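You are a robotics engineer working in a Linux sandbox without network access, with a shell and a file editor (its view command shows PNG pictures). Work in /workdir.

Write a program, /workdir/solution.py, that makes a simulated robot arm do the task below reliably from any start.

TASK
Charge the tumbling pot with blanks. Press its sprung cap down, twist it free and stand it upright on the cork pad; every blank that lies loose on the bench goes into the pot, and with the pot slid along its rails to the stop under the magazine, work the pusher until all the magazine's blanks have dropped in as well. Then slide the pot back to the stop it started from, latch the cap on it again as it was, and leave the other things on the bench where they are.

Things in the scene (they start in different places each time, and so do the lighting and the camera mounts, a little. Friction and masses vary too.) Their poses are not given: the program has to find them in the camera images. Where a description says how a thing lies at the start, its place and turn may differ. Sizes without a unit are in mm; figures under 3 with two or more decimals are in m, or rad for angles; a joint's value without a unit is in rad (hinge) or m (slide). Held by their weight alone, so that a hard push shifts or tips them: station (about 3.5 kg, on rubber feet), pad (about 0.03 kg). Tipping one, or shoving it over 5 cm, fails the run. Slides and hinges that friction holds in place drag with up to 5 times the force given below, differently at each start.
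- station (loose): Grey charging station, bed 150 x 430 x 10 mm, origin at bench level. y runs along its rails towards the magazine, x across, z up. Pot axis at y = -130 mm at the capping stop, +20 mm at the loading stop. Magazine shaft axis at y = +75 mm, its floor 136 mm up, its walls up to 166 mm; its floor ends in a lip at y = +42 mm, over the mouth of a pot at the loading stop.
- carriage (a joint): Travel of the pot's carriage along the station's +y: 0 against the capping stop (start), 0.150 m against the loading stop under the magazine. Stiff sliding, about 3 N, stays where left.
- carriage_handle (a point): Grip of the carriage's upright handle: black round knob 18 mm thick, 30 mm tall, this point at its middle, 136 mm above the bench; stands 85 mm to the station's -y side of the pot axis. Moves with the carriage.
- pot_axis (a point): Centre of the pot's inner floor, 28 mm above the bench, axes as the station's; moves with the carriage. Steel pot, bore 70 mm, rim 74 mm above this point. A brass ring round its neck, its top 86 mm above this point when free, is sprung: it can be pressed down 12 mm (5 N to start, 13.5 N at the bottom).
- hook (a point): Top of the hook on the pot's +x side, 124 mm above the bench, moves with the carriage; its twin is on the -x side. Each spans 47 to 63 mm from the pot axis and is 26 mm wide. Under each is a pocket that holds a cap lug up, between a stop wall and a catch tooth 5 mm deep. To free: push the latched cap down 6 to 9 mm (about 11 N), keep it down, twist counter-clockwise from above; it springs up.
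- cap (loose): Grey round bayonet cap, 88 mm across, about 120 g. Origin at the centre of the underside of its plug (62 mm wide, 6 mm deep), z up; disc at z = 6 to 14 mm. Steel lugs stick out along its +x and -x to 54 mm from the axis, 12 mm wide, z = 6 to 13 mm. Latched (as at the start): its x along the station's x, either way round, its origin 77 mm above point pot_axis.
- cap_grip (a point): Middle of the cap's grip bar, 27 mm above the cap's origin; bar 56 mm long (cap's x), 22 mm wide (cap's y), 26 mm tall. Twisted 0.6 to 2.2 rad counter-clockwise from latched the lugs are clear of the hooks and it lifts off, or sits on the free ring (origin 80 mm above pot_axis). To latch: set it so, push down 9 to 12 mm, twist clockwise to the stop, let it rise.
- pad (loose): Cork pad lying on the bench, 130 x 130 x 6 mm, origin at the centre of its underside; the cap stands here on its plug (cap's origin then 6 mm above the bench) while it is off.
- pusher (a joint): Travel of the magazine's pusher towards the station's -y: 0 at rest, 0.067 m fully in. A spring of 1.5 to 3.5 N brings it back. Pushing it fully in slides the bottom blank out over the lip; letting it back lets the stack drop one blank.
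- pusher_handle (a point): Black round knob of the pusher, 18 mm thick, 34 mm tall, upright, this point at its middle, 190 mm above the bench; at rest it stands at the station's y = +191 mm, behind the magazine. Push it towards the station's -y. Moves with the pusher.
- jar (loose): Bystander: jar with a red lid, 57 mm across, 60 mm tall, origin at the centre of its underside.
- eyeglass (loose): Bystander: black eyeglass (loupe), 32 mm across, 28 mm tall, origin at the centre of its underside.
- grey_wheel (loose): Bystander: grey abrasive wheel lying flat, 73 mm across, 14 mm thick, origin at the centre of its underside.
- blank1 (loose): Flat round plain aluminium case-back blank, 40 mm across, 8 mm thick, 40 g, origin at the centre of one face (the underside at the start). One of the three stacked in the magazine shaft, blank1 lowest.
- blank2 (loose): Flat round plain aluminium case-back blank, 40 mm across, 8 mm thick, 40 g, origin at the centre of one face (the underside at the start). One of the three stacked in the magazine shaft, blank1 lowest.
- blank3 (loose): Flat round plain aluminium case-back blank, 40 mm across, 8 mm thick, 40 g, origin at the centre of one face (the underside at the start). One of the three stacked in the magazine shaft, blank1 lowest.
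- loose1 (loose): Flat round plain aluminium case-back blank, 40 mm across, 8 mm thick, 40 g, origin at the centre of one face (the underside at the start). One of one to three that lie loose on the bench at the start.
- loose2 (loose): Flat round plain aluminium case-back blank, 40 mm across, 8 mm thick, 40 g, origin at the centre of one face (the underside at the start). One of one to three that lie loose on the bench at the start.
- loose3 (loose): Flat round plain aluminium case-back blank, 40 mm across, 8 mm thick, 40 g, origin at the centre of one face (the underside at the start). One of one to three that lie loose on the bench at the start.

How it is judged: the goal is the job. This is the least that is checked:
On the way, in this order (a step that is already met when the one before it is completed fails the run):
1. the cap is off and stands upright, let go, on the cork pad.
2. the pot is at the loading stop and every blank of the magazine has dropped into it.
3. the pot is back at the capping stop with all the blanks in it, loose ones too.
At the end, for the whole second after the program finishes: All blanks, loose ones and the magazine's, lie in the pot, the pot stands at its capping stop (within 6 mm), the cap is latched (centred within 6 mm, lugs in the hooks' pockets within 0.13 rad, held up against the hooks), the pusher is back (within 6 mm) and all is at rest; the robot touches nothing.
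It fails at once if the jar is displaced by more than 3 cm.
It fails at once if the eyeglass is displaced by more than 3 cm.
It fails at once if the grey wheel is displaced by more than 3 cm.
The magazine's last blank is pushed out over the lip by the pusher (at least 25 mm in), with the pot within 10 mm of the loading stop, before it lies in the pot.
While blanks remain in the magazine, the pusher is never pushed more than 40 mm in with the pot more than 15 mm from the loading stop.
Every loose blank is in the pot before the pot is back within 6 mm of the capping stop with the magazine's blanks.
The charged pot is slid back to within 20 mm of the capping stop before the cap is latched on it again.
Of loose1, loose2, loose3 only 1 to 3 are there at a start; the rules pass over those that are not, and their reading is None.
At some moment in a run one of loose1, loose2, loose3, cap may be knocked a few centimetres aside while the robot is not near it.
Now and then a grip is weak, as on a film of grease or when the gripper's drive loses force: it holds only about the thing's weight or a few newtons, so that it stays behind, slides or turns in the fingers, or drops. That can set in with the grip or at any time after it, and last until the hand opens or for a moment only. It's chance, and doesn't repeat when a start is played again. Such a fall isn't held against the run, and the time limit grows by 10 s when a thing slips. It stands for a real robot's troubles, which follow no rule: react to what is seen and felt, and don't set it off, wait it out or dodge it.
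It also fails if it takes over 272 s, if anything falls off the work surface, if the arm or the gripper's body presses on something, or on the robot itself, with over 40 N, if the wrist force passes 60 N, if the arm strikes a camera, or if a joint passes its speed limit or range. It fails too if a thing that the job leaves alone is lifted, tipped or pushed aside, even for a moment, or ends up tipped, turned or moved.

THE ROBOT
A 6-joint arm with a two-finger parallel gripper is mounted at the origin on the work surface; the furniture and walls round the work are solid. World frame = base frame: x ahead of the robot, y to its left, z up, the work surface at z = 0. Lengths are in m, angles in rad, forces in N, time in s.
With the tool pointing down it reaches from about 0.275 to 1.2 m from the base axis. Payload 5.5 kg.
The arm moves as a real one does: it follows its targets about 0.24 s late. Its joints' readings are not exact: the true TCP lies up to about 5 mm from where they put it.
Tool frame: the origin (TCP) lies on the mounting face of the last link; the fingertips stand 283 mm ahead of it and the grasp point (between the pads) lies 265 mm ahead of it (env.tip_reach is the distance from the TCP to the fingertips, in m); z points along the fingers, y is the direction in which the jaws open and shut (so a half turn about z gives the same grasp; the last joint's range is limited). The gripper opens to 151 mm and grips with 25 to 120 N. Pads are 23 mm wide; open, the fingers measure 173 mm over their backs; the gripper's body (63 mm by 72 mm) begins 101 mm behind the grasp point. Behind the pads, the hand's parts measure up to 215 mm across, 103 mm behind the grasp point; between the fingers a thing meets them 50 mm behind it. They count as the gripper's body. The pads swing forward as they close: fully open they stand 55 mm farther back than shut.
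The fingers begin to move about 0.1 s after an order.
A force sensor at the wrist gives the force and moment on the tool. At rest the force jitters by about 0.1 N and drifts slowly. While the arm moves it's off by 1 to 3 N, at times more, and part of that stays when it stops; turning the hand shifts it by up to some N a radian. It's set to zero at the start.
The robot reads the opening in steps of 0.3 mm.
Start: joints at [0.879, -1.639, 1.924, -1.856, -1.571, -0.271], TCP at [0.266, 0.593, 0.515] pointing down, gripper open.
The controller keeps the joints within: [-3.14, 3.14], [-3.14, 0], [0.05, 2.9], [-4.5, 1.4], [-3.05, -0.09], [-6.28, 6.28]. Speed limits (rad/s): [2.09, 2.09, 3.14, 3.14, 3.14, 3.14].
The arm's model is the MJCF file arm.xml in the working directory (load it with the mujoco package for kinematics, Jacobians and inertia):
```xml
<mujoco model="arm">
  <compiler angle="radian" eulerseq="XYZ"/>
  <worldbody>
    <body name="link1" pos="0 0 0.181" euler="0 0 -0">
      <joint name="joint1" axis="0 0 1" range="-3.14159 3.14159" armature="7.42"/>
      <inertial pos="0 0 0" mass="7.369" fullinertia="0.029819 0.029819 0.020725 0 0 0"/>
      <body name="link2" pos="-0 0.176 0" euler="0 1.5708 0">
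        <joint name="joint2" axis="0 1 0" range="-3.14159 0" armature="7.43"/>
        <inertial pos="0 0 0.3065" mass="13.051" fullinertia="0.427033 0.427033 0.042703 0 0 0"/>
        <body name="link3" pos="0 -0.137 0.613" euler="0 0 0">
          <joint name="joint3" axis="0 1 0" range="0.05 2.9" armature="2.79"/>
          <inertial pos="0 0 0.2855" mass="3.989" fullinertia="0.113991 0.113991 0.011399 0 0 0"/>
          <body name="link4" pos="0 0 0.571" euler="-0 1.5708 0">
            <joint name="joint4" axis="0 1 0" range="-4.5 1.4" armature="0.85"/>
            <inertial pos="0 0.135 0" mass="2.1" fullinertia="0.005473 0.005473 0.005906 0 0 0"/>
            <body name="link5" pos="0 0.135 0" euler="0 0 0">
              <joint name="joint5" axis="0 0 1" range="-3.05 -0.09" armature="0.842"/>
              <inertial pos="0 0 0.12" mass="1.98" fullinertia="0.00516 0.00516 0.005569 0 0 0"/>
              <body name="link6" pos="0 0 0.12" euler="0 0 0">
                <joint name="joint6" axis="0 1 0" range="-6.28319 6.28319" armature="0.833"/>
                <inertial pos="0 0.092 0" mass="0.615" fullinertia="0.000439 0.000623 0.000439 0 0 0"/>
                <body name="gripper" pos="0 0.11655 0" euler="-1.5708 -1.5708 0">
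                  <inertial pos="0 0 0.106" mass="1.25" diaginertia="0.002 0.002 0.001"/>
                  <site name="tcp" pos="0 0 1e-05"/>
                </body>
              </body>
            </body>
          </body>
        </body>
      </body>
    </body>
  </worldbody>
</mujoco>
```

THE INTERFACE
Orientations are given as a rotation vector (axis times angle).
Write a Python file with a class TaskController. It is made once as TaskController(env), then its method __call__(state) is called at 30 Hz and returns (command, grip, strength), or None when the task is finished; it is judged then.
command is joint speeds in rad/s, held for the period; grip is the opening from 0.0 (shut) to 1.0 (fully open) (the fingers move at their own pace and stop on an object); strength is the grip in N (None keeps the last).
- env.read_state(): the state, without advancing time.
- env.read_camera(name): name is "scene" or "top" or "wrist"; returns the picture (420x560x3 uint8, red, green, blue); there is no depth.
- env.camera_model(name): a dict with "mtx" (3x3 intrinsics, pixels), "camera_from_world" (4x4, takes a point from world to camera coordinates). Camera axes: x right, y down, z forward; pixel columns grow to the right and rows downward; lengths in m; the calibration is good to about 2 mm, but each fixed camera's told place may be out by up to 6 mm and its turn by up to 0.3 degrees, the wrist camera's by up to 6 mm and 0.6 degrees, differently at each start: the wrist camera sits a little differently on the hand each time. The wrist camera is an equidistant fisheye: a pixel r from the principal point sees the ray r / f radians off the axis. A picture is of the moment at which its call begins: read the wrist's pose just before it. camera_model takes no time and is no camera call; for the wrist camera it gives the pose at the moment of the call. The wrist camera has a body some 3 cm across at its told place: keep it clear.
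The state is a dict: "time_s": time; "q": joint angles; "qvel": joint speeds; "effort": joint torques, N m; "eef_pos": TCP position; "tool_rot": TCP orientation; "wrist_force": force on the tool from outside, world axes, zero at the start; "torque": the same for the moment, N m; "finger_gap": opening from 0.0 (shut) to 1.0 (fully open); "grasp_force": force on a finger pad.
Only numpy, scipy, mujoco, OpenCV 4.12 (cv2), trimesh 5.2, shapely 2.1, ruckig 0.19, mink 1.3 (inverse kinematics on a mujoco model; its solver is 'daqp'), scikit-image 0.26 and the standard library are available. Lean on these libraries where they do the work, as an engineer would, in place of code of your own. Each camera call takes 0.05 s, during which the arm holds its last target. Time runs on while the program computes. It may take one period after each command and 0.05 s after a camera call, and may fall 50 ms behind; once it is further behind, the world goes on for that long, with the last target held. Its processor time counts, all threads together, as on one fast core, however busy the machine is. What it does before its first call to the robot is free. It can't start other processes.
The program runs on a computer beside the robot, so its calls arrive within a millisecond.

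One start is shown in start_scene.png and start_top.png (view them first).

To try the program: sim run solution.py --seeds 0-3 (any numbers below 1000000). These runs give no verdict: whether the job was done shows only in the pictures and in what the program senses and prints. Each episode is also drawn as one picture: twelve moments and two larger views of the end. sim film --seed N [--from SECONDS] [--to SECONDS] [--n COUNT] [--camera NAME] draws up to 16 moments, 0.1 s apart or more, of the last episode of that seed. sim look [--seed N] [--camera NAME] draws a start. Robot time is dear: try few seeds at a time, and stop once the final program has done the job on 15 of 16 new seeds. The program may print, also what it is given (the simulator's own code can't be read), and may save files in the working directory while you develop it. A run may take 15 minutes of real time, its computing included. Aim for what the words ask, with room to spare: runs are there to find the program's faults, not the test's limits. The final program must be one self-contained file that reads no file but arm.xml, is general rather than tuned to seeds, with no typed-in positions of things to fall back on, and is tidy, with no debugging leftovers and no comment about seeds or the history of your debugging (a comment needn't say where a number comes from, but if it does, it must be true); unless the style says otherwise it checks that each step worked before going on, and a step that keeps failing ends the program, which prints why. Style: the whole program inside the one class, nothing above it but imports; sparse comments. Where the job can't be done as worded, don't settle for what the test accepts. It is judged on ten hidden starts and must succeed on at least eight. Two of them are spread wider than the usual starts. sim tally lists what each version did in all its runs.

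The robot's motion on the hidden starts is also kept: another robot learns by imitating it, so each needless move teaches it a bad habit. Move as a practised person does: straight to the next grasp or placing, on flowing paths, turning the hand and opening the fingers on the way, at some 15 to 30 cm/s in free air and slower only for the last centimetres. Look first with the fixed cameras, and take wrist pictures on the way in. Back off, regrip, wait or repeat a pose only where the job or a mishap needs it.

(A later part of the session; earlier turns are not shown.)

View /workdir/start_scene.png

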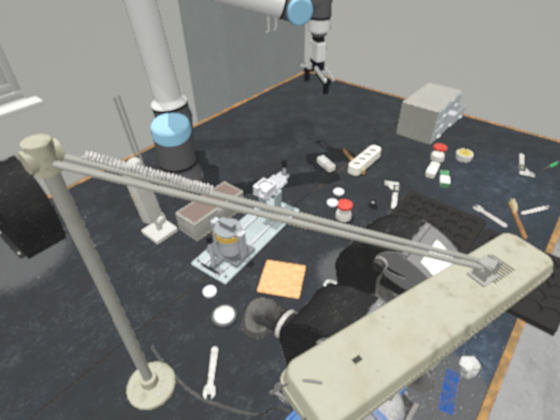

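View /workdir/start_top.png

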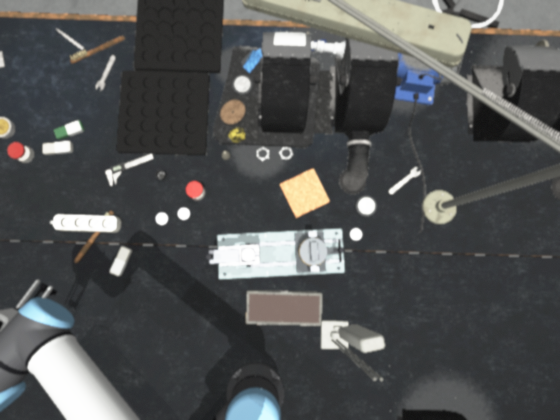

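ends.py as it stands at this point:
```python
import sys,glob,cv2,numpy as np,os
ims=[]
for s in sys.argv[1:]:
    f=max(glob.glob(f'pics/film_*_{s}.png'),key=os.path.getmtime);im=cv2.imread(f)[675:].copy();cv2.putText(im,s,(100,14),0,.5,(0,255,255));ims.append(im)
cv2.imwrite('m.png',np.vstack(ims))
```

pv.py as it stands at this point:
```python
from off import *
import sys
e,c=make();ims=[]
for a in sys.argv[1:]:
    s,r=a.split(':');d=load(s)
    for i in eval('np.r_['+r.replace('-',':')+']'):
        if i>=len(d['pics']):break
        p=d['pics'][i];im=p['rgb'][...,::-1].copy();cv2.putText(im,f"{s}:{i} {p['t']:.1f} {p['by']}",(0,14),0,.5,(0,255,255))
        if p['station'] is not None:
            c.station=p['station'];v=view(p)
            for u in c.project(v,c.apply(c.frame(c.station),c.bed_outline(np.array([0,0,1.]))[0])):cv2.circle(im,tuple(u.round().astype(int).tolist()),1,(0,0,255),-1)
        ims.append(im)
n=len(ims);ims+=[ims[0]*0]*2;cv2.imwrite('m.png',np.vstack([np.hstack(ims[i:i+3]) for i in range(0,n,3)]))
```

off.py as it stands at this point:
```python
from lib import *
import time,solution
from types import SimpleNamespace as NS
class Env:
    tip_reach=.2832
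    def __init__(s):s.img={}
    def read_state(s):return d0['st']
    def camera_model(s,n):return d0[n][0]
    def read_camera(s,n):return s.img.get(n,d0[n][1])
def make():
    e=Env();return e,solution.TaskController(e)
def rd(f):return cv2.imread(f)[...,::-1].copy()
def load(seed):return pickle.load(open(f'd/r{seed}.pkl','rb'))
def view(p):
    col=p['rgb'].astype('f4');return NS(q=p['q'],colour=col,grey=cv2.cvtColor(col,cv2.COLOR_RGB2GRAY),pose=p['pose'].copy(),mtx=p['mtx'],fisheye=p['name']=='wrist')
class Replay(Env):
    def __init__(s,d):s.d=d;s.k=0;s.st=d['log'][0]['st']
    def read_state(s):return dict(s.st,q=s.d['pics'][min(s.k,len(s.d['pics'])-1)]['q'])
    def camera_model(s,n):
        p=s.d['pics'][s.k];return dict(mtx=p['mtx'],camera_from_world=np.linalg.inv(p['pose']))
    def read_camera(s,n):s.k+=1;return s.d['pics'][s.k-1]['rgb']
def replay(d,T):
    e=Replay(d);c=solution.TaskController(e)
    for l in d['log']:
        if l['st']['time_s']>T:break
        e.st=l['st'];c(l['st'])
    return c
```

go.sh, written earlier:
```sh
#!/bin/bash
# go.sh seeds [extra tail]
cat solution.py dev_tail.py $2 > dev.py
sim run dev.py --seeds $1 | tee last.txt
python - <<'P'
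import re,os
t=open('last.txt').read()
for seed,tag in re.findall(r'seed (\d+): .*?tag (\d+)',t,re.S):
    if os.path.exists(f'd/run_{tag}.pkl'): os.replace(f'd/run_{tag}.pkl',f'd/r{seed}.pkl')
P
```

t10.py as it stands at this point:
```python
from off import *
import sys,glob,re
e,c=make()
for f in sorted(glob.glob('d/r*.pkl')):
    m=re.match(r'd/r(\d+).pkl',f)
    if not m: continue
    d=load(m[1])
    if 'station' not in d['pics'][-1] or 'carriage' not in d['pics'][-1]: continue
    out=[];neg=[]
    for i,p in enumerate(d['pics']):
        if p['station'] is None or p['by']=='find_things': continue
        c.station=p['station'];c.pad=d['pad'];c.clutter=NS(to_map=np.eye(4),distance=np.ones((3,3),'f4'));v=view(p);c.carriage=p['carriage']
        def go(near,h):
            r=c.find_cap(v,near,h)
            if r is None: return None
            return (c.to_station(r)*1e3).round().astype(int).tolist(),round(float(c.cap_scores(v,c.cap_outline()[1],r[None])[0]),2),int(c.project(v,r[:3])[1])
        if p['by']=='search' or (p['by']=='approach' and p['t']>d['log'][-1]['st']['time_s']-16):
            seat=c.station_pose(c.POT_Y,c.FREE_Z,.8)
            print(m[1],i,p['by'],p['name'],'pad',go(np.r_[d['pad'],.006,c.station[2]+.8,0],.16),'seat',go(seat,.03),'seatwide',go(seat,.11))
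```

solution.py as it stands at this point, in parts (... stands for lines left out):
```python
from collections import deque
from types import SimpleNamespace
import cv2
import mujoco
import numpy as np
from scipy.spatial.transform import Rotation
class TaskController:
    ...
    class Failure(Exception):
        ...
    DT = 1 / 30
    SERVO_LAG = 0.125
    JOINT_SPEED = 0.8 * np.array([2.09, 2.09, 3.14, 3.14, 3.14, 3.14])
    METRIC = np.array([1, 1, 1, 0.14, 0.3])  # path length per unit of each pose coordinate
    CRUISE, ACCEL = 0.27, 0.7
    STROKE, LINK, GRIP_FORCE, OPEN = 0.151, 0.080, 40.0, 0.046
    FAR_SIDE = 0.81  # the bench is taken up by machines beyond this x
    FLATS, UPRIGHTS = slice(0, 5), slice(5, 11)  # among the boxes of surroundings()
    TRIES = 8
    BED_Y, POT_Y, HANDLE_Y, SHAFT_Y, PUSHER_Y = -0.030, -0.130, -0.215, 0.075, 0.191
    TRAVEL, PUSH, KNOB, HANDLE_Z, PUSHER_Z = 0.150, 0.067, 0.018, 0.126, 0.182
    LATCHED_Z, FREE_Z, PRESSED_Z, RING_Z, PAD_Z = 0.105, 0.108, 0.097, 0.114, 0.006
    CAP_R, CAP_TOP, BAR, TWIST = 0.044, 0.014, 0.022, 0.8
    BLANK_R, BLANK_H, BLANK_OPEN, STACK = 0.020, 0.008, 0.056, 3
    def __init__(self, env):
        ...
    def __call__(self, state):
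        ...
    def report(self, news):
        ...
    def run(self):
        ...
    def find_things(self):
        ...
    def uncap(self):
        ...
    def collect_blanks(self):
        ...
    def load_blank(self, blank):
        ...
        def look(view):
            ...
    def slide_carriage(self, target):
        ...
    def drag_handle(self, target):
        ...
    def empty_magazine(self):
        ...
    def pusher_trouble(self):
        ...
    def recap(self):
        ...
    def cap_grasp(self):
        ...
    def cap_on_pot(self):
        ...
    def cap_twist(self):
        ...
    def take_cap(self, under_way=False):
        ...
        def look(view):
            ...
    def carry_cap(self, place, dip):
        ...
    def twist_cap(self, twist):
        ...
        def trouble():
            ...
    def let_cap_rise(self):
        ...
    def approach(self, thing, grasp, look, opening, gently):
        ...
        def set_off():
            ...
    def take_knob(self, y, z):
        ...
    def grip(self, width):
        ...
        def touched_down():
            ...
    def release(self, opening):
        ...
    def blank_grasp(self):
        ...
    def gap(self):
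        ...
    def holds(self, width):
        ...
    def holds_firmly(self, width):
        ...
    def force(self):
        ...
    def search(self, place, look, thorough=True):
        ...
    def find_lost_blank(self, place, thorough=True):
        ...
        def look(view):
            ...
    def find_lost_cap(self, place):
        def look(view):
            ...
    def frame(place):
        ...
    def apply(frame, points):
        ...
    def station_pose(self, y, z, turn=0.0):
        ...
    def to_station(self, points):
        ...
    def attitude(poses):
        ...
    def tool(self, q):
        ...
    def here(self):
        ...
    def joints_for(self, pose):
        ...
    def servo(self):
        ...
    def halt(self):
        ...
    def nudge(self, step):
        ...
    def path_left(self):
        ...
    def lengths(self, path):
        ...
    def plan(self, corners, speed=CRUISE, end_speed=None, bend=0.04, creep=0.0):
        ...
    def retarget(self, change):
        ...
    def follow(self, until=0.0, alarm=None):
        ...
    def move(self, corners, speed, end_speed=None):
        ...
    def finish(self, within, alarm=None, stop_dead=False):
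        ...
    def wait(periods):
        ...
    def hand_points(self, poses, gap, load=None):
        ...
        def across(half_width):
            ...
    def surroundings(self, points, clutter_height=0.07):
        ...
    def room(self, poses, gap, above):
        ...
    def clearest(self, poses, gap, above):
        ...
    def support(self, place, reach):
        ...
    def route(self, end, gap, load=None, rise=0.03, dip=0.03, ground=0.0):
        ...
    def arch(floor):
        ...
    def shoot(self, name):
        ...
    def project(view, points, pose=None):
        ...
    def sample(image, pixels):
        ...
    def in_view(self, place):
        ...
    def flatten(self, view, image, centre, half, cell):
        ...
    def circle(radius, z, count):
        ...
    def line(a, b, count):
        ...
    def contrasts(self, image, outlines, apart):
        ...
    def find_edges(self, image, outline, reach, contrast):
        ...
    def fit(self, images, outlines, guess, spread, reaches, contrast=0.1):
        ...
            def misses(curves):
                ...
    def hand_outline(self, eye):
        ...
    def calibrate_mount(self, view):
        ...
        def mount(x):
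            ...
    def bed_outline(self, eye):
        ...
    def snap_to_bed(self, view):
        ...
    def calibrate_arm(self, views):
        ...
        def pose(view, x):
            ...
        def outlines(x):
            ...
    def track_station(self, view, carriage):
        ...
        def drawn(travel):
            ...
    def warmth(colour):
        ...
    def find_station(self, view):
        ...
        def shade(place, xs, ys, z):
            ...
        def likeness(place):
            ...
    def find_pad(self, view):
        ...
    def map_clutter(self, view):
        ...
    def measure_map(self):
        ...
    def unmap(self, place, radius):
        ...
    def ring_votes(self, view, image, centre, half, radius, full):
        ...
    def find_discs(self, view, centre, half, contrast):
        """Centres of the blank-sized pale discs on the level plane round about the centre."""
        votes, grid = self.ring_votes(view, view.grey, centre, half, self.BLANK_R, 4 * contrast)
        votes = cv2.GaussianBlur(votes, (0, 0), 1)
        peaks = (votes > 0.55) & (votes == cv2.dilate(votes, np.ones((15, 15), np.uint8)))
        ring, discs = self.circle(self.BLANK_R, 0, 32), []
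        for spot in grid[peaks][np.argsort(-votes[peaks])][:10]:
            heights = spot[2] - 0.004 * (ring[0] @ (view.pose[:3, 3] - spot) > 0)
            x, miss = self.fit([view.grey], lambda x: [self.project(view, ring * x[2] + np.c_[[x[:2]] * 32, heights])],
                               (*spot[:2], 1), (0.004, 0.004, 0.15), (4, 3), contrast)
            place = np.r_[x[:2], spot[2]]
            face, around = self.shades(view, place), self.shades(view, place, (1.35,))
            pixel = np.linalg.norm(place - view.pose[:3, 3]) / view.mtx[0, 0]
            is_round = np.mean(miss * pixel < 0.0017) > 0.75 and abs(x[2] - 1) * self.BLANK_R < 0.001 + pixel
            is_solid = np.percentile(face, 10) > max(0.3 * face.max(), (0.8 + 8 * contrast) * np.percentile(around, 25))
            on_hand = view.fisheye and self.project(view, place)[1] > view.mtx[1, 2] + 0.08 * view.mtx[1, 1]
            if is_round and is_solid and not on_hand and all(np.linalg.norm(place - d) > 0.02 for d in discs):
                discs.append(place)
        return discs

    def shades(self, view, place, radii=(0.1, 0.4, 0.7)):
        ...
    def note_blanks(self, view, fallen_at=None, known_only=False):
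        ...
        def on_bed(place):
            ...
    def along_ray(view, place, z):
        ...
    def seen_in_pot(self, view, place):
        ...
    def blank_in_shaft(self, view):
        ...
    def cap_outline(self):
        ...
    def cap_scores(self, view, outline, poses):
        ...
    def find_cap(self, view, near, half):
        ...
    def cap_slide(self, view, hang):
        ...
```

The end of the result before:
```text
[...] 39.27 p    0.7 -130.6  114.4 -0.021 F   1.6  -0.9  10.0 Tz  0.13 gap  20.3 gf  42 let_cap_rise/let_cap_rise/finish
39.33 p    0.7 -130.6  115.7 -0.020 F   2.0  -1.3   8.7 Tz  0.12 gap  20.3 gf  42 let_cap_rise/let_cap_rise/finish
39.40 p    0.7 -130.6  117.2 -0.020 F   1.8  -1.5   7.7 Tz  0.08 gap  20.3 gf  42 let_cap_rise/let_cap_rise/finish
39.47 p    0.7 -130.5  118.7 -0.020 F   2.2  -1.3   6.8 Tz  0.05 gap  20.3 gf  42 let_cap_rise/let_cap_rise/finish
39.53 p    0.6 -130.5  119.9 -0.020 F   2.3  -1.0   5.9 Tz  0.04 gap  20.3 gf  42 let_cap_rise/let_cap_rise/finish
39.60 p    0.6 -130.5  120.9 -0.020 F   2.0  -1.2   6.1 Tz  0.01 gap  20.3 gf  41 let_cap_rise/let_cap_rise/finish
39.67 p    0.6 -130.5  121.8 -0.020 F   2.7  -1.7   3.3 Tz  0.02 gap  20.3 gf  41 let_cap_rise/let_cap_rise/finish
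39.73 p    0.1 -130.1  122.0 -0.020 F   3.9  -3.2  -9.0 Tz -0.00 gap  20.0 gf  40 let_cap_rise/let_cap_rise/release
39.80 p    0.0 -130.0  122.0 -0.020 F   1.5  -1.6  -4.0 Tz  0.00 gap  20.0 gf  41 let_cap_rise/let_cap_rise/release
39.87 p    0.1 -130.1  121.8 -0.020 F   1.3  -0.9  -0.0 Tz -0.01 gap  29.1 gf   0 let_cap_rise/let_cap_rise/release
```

```bash
cd /workdir && sim run solution.py --seeds 1004-1007 && python ends.py 1004 1005 1006 1007
```

View /workdir/m.png

```text
seed 1004: ran (49.72 s)
  peaks (forces smoothed over 0.04 s; joint_speed as a share of its limit): {'wrist_N': 26.72, 'joint_speed': 0.34}
  printed:
    11.5 s: looking for a blank that has slipped or moved
    40.7 s: heading for a place 43 mm aside
    48.4 s: the pot is charged and capped
seed 1005: ran (46.23 s)
  peaks (forces smoothed over 0.04 s; joint_speed as a share of its limit): {'wrist_N': 31.63, 'joint_speed': 0.34}
  printed:
    44.9 s: the pot is charged and capped
seed 1006: ran (44.2 s)
  peaks (forces smoothed over 0.04 s; joint_speed as a share of its limit): {'wrist_N': 29.44, 'joint_speed': 0.34}
  printed:
    42.9 s: the pot is charged and capped
seed 1007: stopped at 10.67 s: the force at the wrist passed 60 N (10.67 s)
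  peaks (forces smoothed over 0.04 s; joint_speed as a share of its limit): {'wrist_N': 69.48, 'joint_speed': 0.34}
seed 1004 drawn, picture: /workdir/pics/film_59_1004.png
seed 1005 drawn, picture: /workdir/pics/film_59_1005.png
seed 1006 drawn, picture: /workdir/pics/film_59_1006.png
seed 1007 drawn, picture: /workdir/pics/film_59_1007.png
4 run
```

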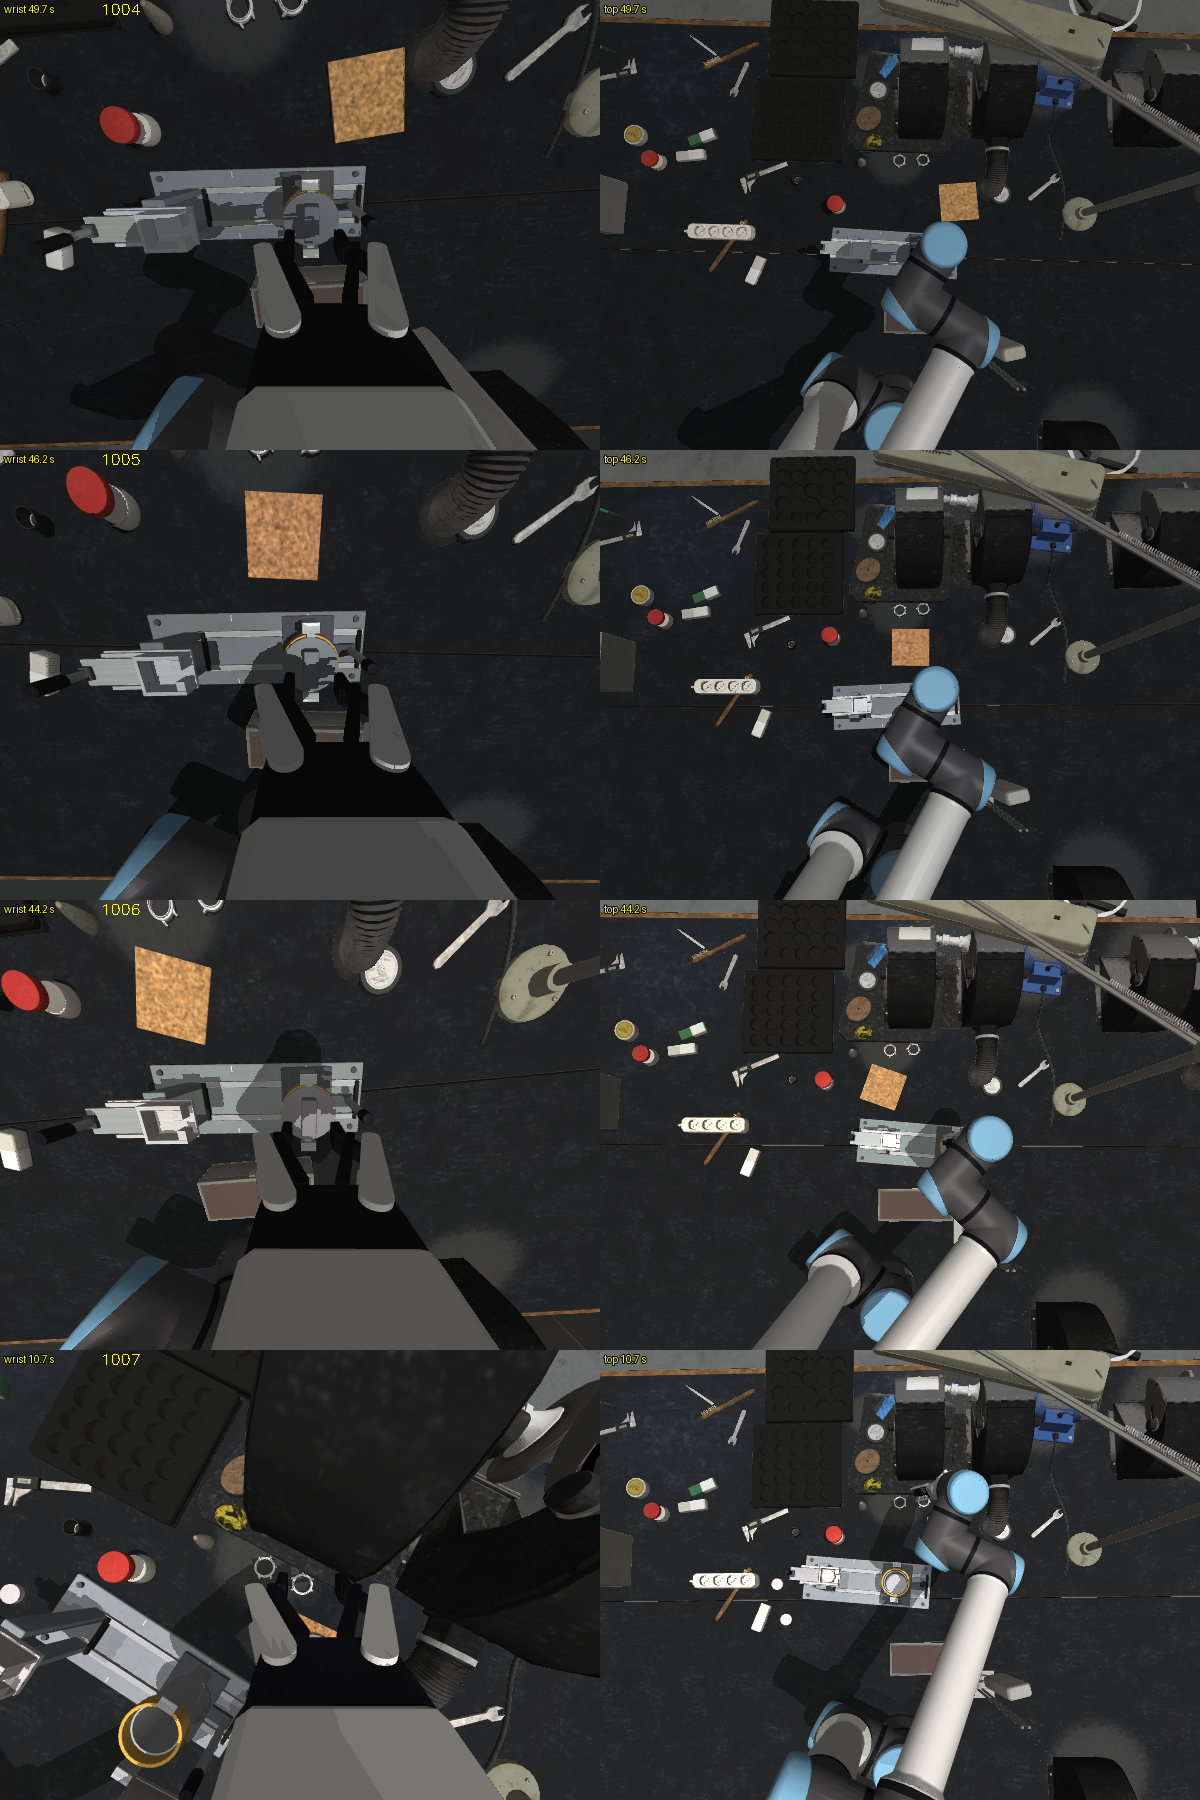

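```bash
cd /workdir && cat > stop_tail.py <<'P'
_B4=TaskController
class TaskController(_B4):
    def run(s):
        yield from s.find_things()
        s.say([b.round(3).tolist() for b in s.blanks])
P
./go.sh 1007 stop_tail.py; python pv.py 1007:1-5; cat t6.py t1.py
```

View /workdir/m.png

```text
seed 1007: ran (4.05 s)
  peaks (forces smoothed over 0.04 s; joint_speed as a share of its limit): {'wrist_N': 1.82, 'joint_speed': 0.26}
  printed:
    tag 413109
    2.8 blanks [[129.0, -450.0], [-32.0, 278.0], [-150.0, 234.0], [298.0, -202.0]] pad [ 187. -288.]
    2.8 [[0.63, -0.318, 0.008], [0.538, 0.422, 0.008], [0.417, 0.389, 0.008], [0.822, -0.087, 0.008]]
    weak [] late []
seed 1007 drawn, picture: /workdir/pics/film_60_1007.png
1 run
from off import *
import sys
e,c=make()
for s in sys.argv[1:]:
    d=load(s);W=[p for p in d['pics'] if p['by']=='find_things'];c.mount=d['mount'];c.bias=np.zeros(6);c.carriage=0;c.pad=d['pad']
    top=view(W[1]);c.station=c.find_station(top);rough=c.station.copy();c.map_clutter(top);V=[view(p) for p in W[2:]]
    for v in V:v.pose=c.tool(v.q)@c.mount
    t=time.time();c.calibrate_arm(V);print(s,'calib',(c.station-d['station'])*1e3,(c.station-rough)*1e3,c.bias*1e3,d['bias']*1e3,round(time.time()-t,3))
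    o=[]
    for i,p in enumerate(d['pics'][1:],1):
        v=view(p);c.blanks=[]
        if v.fisheye:v.pose=c.tool(v.q+c.bias)@c.mount
        r=c.note_blanks(v);o.append(f"{i}:"+''.join('(%d,%d)'%tuple(c.to_station(b)[:2]*1e3) for b in r))
    print('   ',' '.join(o))
from off import *
e,c=make()
for i in range(40):
    e.img['wrist']=rd(f'looks/wrist_{i}.png');c.mount=None;t=time.time()
    try:c.calibrate_mount(c.shoot('wrist'))
    except Exception as x:print(i,x);continue
    a=(c.mount[:3,3]-X0[:3,3])*1e3;b=R.from_matrix(c.mount[:3,:3]@X0[:3,:3].T).as_rotvec()*1e3
    print(i,a,b,np.linalg.norm(a).round(1),np.linalg.norm(b).round(1),round(time.time()-t,3))
out=[]
for i in range(128):
    e.img['top']=rd(f'looks/top_{i}.png');v=c.shoot('top');c.blanks=[];T=[time.time()]
    try:
        c.station=c.find_station(v);T.append(time.time());c.map_clutter(v);T.append(time.time());c.pad=c.find_pad(v);T.append(time.time());c.note_blanks(v);T.append(time.time())
    except c.Failure as x:print(i,x);continue
    if i<3 or abs(c.station[2])>.2:print(i,c.station,np.diff(T)*1e3)
    im,g=c.flatten(v,v.colour,(*c.station[:2],.015),(.36,.68),.003);im=im[...,::-1].astype('u1').copy();im[c.clutter.busy>0,0]=255;im[c.clutter.busy>0,1]//=2
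    px=lambda p:tuple(c.apply(c.clutter.to_map,np.r_[p[:2],0])[1::-1].round().astype(int).tolist())
    for b in c.blanks:cv2.circle(im,px(b),9,(0,255,0),2)
    cv2.circle(im,px(c.pad),4,(0,0,255),-1);cv2.circle(im,px(c.station_pose(-.13,0)),4,(0,0,255),-1);im=im[30:225,20:435][::-1,::-1].copy();cv2.putText(im,str(i),(0,12),0,.5,(0,255,255));out.append(im)
out+=[out[0]*0]*50
for k in range(3):cv2.imwrite(f'm{k}.png',np.vstack([np.hstack(out[i:i+4]) for i in range(k*44,k*44+44,4)]))
```

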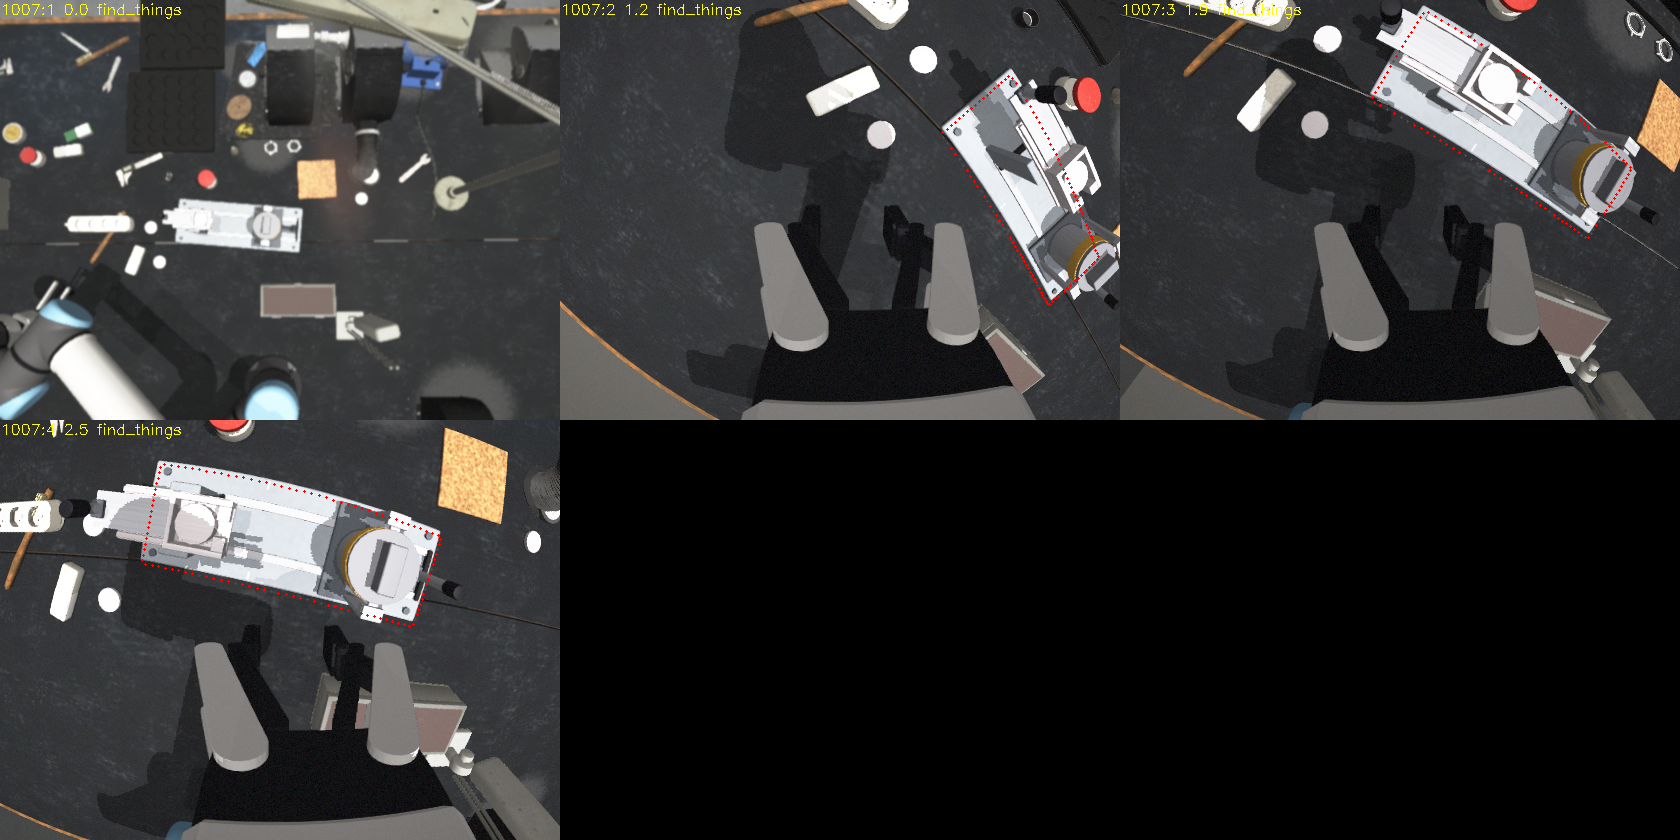

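```bash
cd /workdir && cat > t13.py <<'P'
from off import *
import glob,re,types
e,c=make()
src=open('solution.py').read().replace("            if is_round and is_solid and not on_hand","            self.dbg.append((place,is_round,is_solid,on_hand,face.mean(1),np.percentile(face,10),face.max(),np.percentile(around,25),x[2],np.mean(miss*pixel<.0017)))\n            if is_round and is_solid and not on_hand")
m=types.ModuleType('m');exec(src,m.__dict__);c=m.TaskController(e);rows=[]
def go(tag,v):
    c.dbg=[];c.find_discs(v,c.station_pose(c.BED_Y,c.BLANK_H),(.3,.62),.12)
    for p,r,s,h,f,p10,mx,ar,sc,rr in c.dbg:
        l=c.to_station(p)
        if r and not h and not(abs(l[0])<.085 and abs(l[1]+.03)<.225): rows.append((tag,v.fisheye,*p[:2],s,*f,p10/mx,ar,sc,rr))
for i in range(128):
    e.img['top']=rd(f'looks/top_{i}.png');v=c.shoot('top');c.station=c.find_station(v);go(f'L{i}',v)
for f in sorted(glob.glob('d/r*.pkl')):
    k=re.match(r'd/r(\d+).pkl',f)
    if not k: continue
    d=load(k[1]);c.station=d['station']
    for i,p in enumerate(d['pics'][1:],1):
        if 'pose' in p: go(f'{k[1]}:{i}',view(p))
pickle.dump(rows,open('d/rows.pkl','wb'))
fmt=lambda r:'%-8s fish %d (%.3f %.3f) solid %d face %3.0f %3.0f %3.0f ratio %.2f around %3.0f scale %.2f round %.2f'%r
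for fish in(0,1):
    R_=[r for r in rows if r[1]==fish];near=[r for r in R_ if r[2]<.79];far=[r for r in R_ if r[2]>=.79]
    print('fish',fish,len(near),len(far),'x max of near',max(r[2] for r in near))
    for r in sorted(near,key=lambda r:r[8])[:14]:print(' near',fmt(r))
    for r in sorted(near,key=lambda r:r[7])[:6]:print(' dark',fmt(r))
    for r in sorted(far,key=lambda r:-r[8])[:10]:print(' far ',fmt(r))
P
python t13.py; cat lk.py | head -20
```

```text
fish 0 309 6 x max of near 0.6990032740799073
 near L121     fish 0 (0.513 0.297) solid 1 face 223 230 234 ratio 0.86 around  75 scale 1.07 round 1.00
 near L106     fish 0 (0.608 -0.237) solid 1 face 242 243 240 ratio 0.90 around  60 scale 1.08 round 1.00
 near L89      fish 0 (0.361 0.329) solid 1 face 255 251 242 ratio 0.92 around  52 scale 1.08 round 1.00
 near L57      fish 0 (0.358 0.328) solid 1 face 232 232 224 ratio 0.95 around  46 scale 1.05 round 1.00
 near L90      fish 0 (0.633 0.402) solid 1 face 219 219 213 ratio 0.96 around  66 scale 1.03 round 1.00
 near L66      fish 0 (0.433 0.273) solid 1 face 239 239 232 ratio 0.96 around  43 scale 1.05 round 1.00
 near L25      fish 0 (0.629 0.291) solid 1 face 246 246 242 ratio 0.98 around  63 scale 1.06 round 1.00
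 near L70      fish 0 (0.491 0.376) solid 1 face 250 249 246 ratio 0.98 around  75 scale 1.06 round 1.00
 near L86      fish 0 (0.551 -0.342) solid 1 face 252 252 248 ratio 0.98 around  71 scale 1.07 round 1.00
 near L44      fish 0 (0.598 0.354) solid 1 face 252 252 249 ratio 0.99 around  60 scale 1.07 round 1.00
 near L27      fish 0 (0.675 0.343) solid 1 face 253 253 250 ratio 0.99 around  62 scale 1.07 round 1.00
 near 1:18     fish 0 (0.534 0.400) solid 1 face 252 252 250 ratio 0.99 around  64 scale 1.08 round 1.00
 near L44      fish 0 (0.617 -0.395) solid 1 face 253 252 250 ratio 0.99 around  64 scale 1.08 round 1.00
 near 1:9      fish 0 (0.534 0.400) solid 1 face 253 253 251 ratio 0.99 around  66 scale 1.08 round 1.00
 dark L90      fish 0 (0.633 0.402) solid 1 face 219 219 213 ratio 0.96 around  66 scale 1.03 round 1.00
 dark L57      fish 0 (0.358 0.328) solid 1 face 232 232 224 ratio 0.95 around  46 scale 1.05 round 1.00
 dark L66      fish 0 (0.433 0.273) solid 1 face 239 239 232 ratio 0.96 around  43 scale 1.05 round 1.00
 dark L121     fish 0 (0.513 0.297) solid 1 face 223 230 234 ratio 0.86 around  75 scale 1.07 round 1.00
 dark L106     fish 0 (0.608 -0.237) solid 1 face 242 243 240 ratio 0.90 around  60 scale 1.08 round 1.00
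 dark L25      fish 0 (0.629 0.291) solid 1 face 246 246 242 ratio 0.98 around  63 scale 1.06 round 1.00
 far  L42      fish 0 (0.802 -0.067) solid 0 face  92 101 171 ratio 0.50 around  90 scale 1.17 round 1.00
 far  L101     fish 0 (0.808 -0.059) solid 0 face  86  97 169 ratio 0.45 around  81 scale 1.15 round 1.00
 far  L29      fish 0 (0.807 -0.069) solid 0 face  91 104 188 ratio 0.45 around  89 scale 1.16 round 1.00
 far  L18      fish 0 (0.821 -0.073) solid 0 face  97 110 190 ratio 0.45 around  93 scale 1.16 round 0.97
 far  L86      fish 0 (0.839 -0.080) solid 0 face  84  93 169 ratio 0.43 around  88 scale 1.17 round 1.00
 far  L23      fish 0 (0.830 -0.050) solid 0 face  81  99 189 ratio 0.34 around  88 scale 1.17 round 1.00
fish 1 154 22 x max of near 0.6735816531421305
 near 18:7     fish 1 (0.458 0.298) solid 1 face 121 136 166 ratio 0.48 around  22 scale 1.00 round 1.00
 near 18:11    fish 1 (0.459 0.296) solid 1 face 253 210 201 ratio 0.52 around  28 scale 1.00 round 1.00
 near 18:10    fish 1 (0.458 0.297) solid 1 face 139 153 170 ratio 0.54 around  28 scale 1.00 round 1.00
 near 28:13    fish 1 (0.543 0.410) solid 1 face 245 224 197 ratio 0.59 around  20 scale 0.99 round 0.81
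 near 1:11     fish 1 (0.613 0.275) solid 1 face 165 208 218 ratio 0.64 around  48 scale 0.98 round 1.00
 near 0:23     fish 1 (0.535 0.335) solid 1 face 173 193 198 ratio 0.65 around  33 scale 1.00 round 1.00
 near 3:14     fish 1 (0.591 0.316) solid 1 face 168 198 211 ratio 0.65 around  42 scale 0.99 round 1.00
 near 5:7      fish 1 (0.526 -0.394) solid 1 face 255 235 226 ratio 0.69 around  42 scale 0.99 round 1.00
 near 5:10     fish 1 (0.525 -0.347) solid 1 face 186 192 222 ratio 0.70 around  38 scale 0.99 round 1.00
 near 0:12     fish 1 (0.567 -0.289) solid 1 face 209 210 224 ratio 0.75 around  39 scale 1.00 round 1.00
 near 0:15     fish 1 (0.567 -0.289) solid 1 face 203 229 228 ratio 0.76 around  40 scale 1.00 round 1.00
 near 42:7     fish 1 (0.611 0.377) solid 1 face 196 215 221 ratio 0.76 around  65 scale 0.99 round 1.00
 near 42:7     fish 1 (0.492 0.316) solid 1 face 233 223 224 ratio 0.76 around  51 scale 1.00 round 1.00
 near 28:7     fish 1 (0.530 -0.310) solid 1 face 255 241 236 ratio 0.78 around  48 scale 0.99 round 1.00
 dark 18:9     fish 1 (0.457 0.297) solid 1 face 147 147 147 ratio 0.96 around  28 scale 0.99 round 1.00
 dark 3:11     fish 1 (0.576 -0.394) solid 1 face 154 155 154 ratio 0.96 around  36 scale 0.99 round 1.00
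 dark 3:18     fish 1 (0.592 0.317) solid 1 face 165 164 165 ratio 0.97 around  40 scale 1.00 round 1.00
 dark 3:14     fish 1 (0.521 0.317) solid 1 face 165 165 165 ratio 0.96 around  40 scale 1.00 round 1.00
 dark 18:7     fish 1 (0.458 0.298) solid 1 face 121 136 166 ratio 0.48 around  22 scale 1.00 round 1.00
 dark 18:10    fish 1 (0.458 0.297) solid 1 face 139 153 170 ratio 0.54 around  28 scale 1.00 round 1.00
 far  42:17    fish 1 (0.817 0.001) solid 0 face 101 100  98 ratio 0.81 around  97 scale 1.06 round 0.88
 far  42:5     fish 1 (0.816 0.000) solid 0 face 118 111 126 ratio 0.65 around  88 scale 1.07 round 0.88
 far  21:16    fish 1 (0.822 -0.084) solid 0 face  90  87  96 ratio 0.64 around  51 scale 1.03 round 0.88
 far  42:18    fish 1 (0.817 0.000) solid 0 face 118 109 120 ratio 0.62 around  84 scale 1.07 round 0.81
 far  18:23    fish 1 (0.812 0.005) solid 0 face  95  95 109 ratio 0.59 around  89 scale 1.06 round 0.84
 far  18:15    fish 1 (0.813 0.003) solid 0 face 105 100 135 ratio 0.52 around  65 scale 1.04 round 0.88
 far  42:17    fish 1 (0.821 -0.082) solid 0 face  91  89 110 ratio 0.52 around  70 scale 1.04 round 0.94
 far  18:3     fish 1 (0.822 -0.003) solid 0 face  73  68 104 ratio 0.47 around  67 scale 1.07 round 0.84
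 far  42:16    fish 1 (0.817 0.002) solid 0 face  86  75 105 ratio 0.45 around  67 scale 1.01 round 0.84
 far  1:11     fish 1 (0.816 -0.002) solid 0 face  82  72  99 ratio 0.45 around  79 scale 1.04 round 0.88
from lib import *
log,pics=pickle.load(open('d/p1.pkl','rb'))
W=[p for p in pics if p[0]=='wrist']
X=mount([.9,-2,0,-9,3,11]);out=[]
for i,xf in((0,.021),(0,.0115),(5,.021),(5,.0115),(10,.021),(10,.0115)):
    y,z=np.meshgrid(np.arange(-.125,.125,.0003),np.arange(.29,.14,-.0003));P=np.stack([0*y+xf,y,z],-1)
    im=(255*(samp(W[i][3],proj(X,P))/255.)**.6).astype('u1')[...,::-1].copy()
    for a in range(-120,125,20):u=int((a+125)/.3);im[:,u]=im[:,u]//2+np.uint8([0,60,0]);cv2.putText(im,str(a),(u,12),0,.4,(0,255,255))
    for a in range(150,290,10):u=int((290-a)/.3);im[u]=im[u]//2+np.uint8([0,60,0]);cv2.putText(im,str(a),(0,u),0,.4,(0,255,255))
    out.append(im)
cv2.imwrite('m.png',np.vstack([np.hstack(out[i:i+2]) for i in(0,2,4)]))
```

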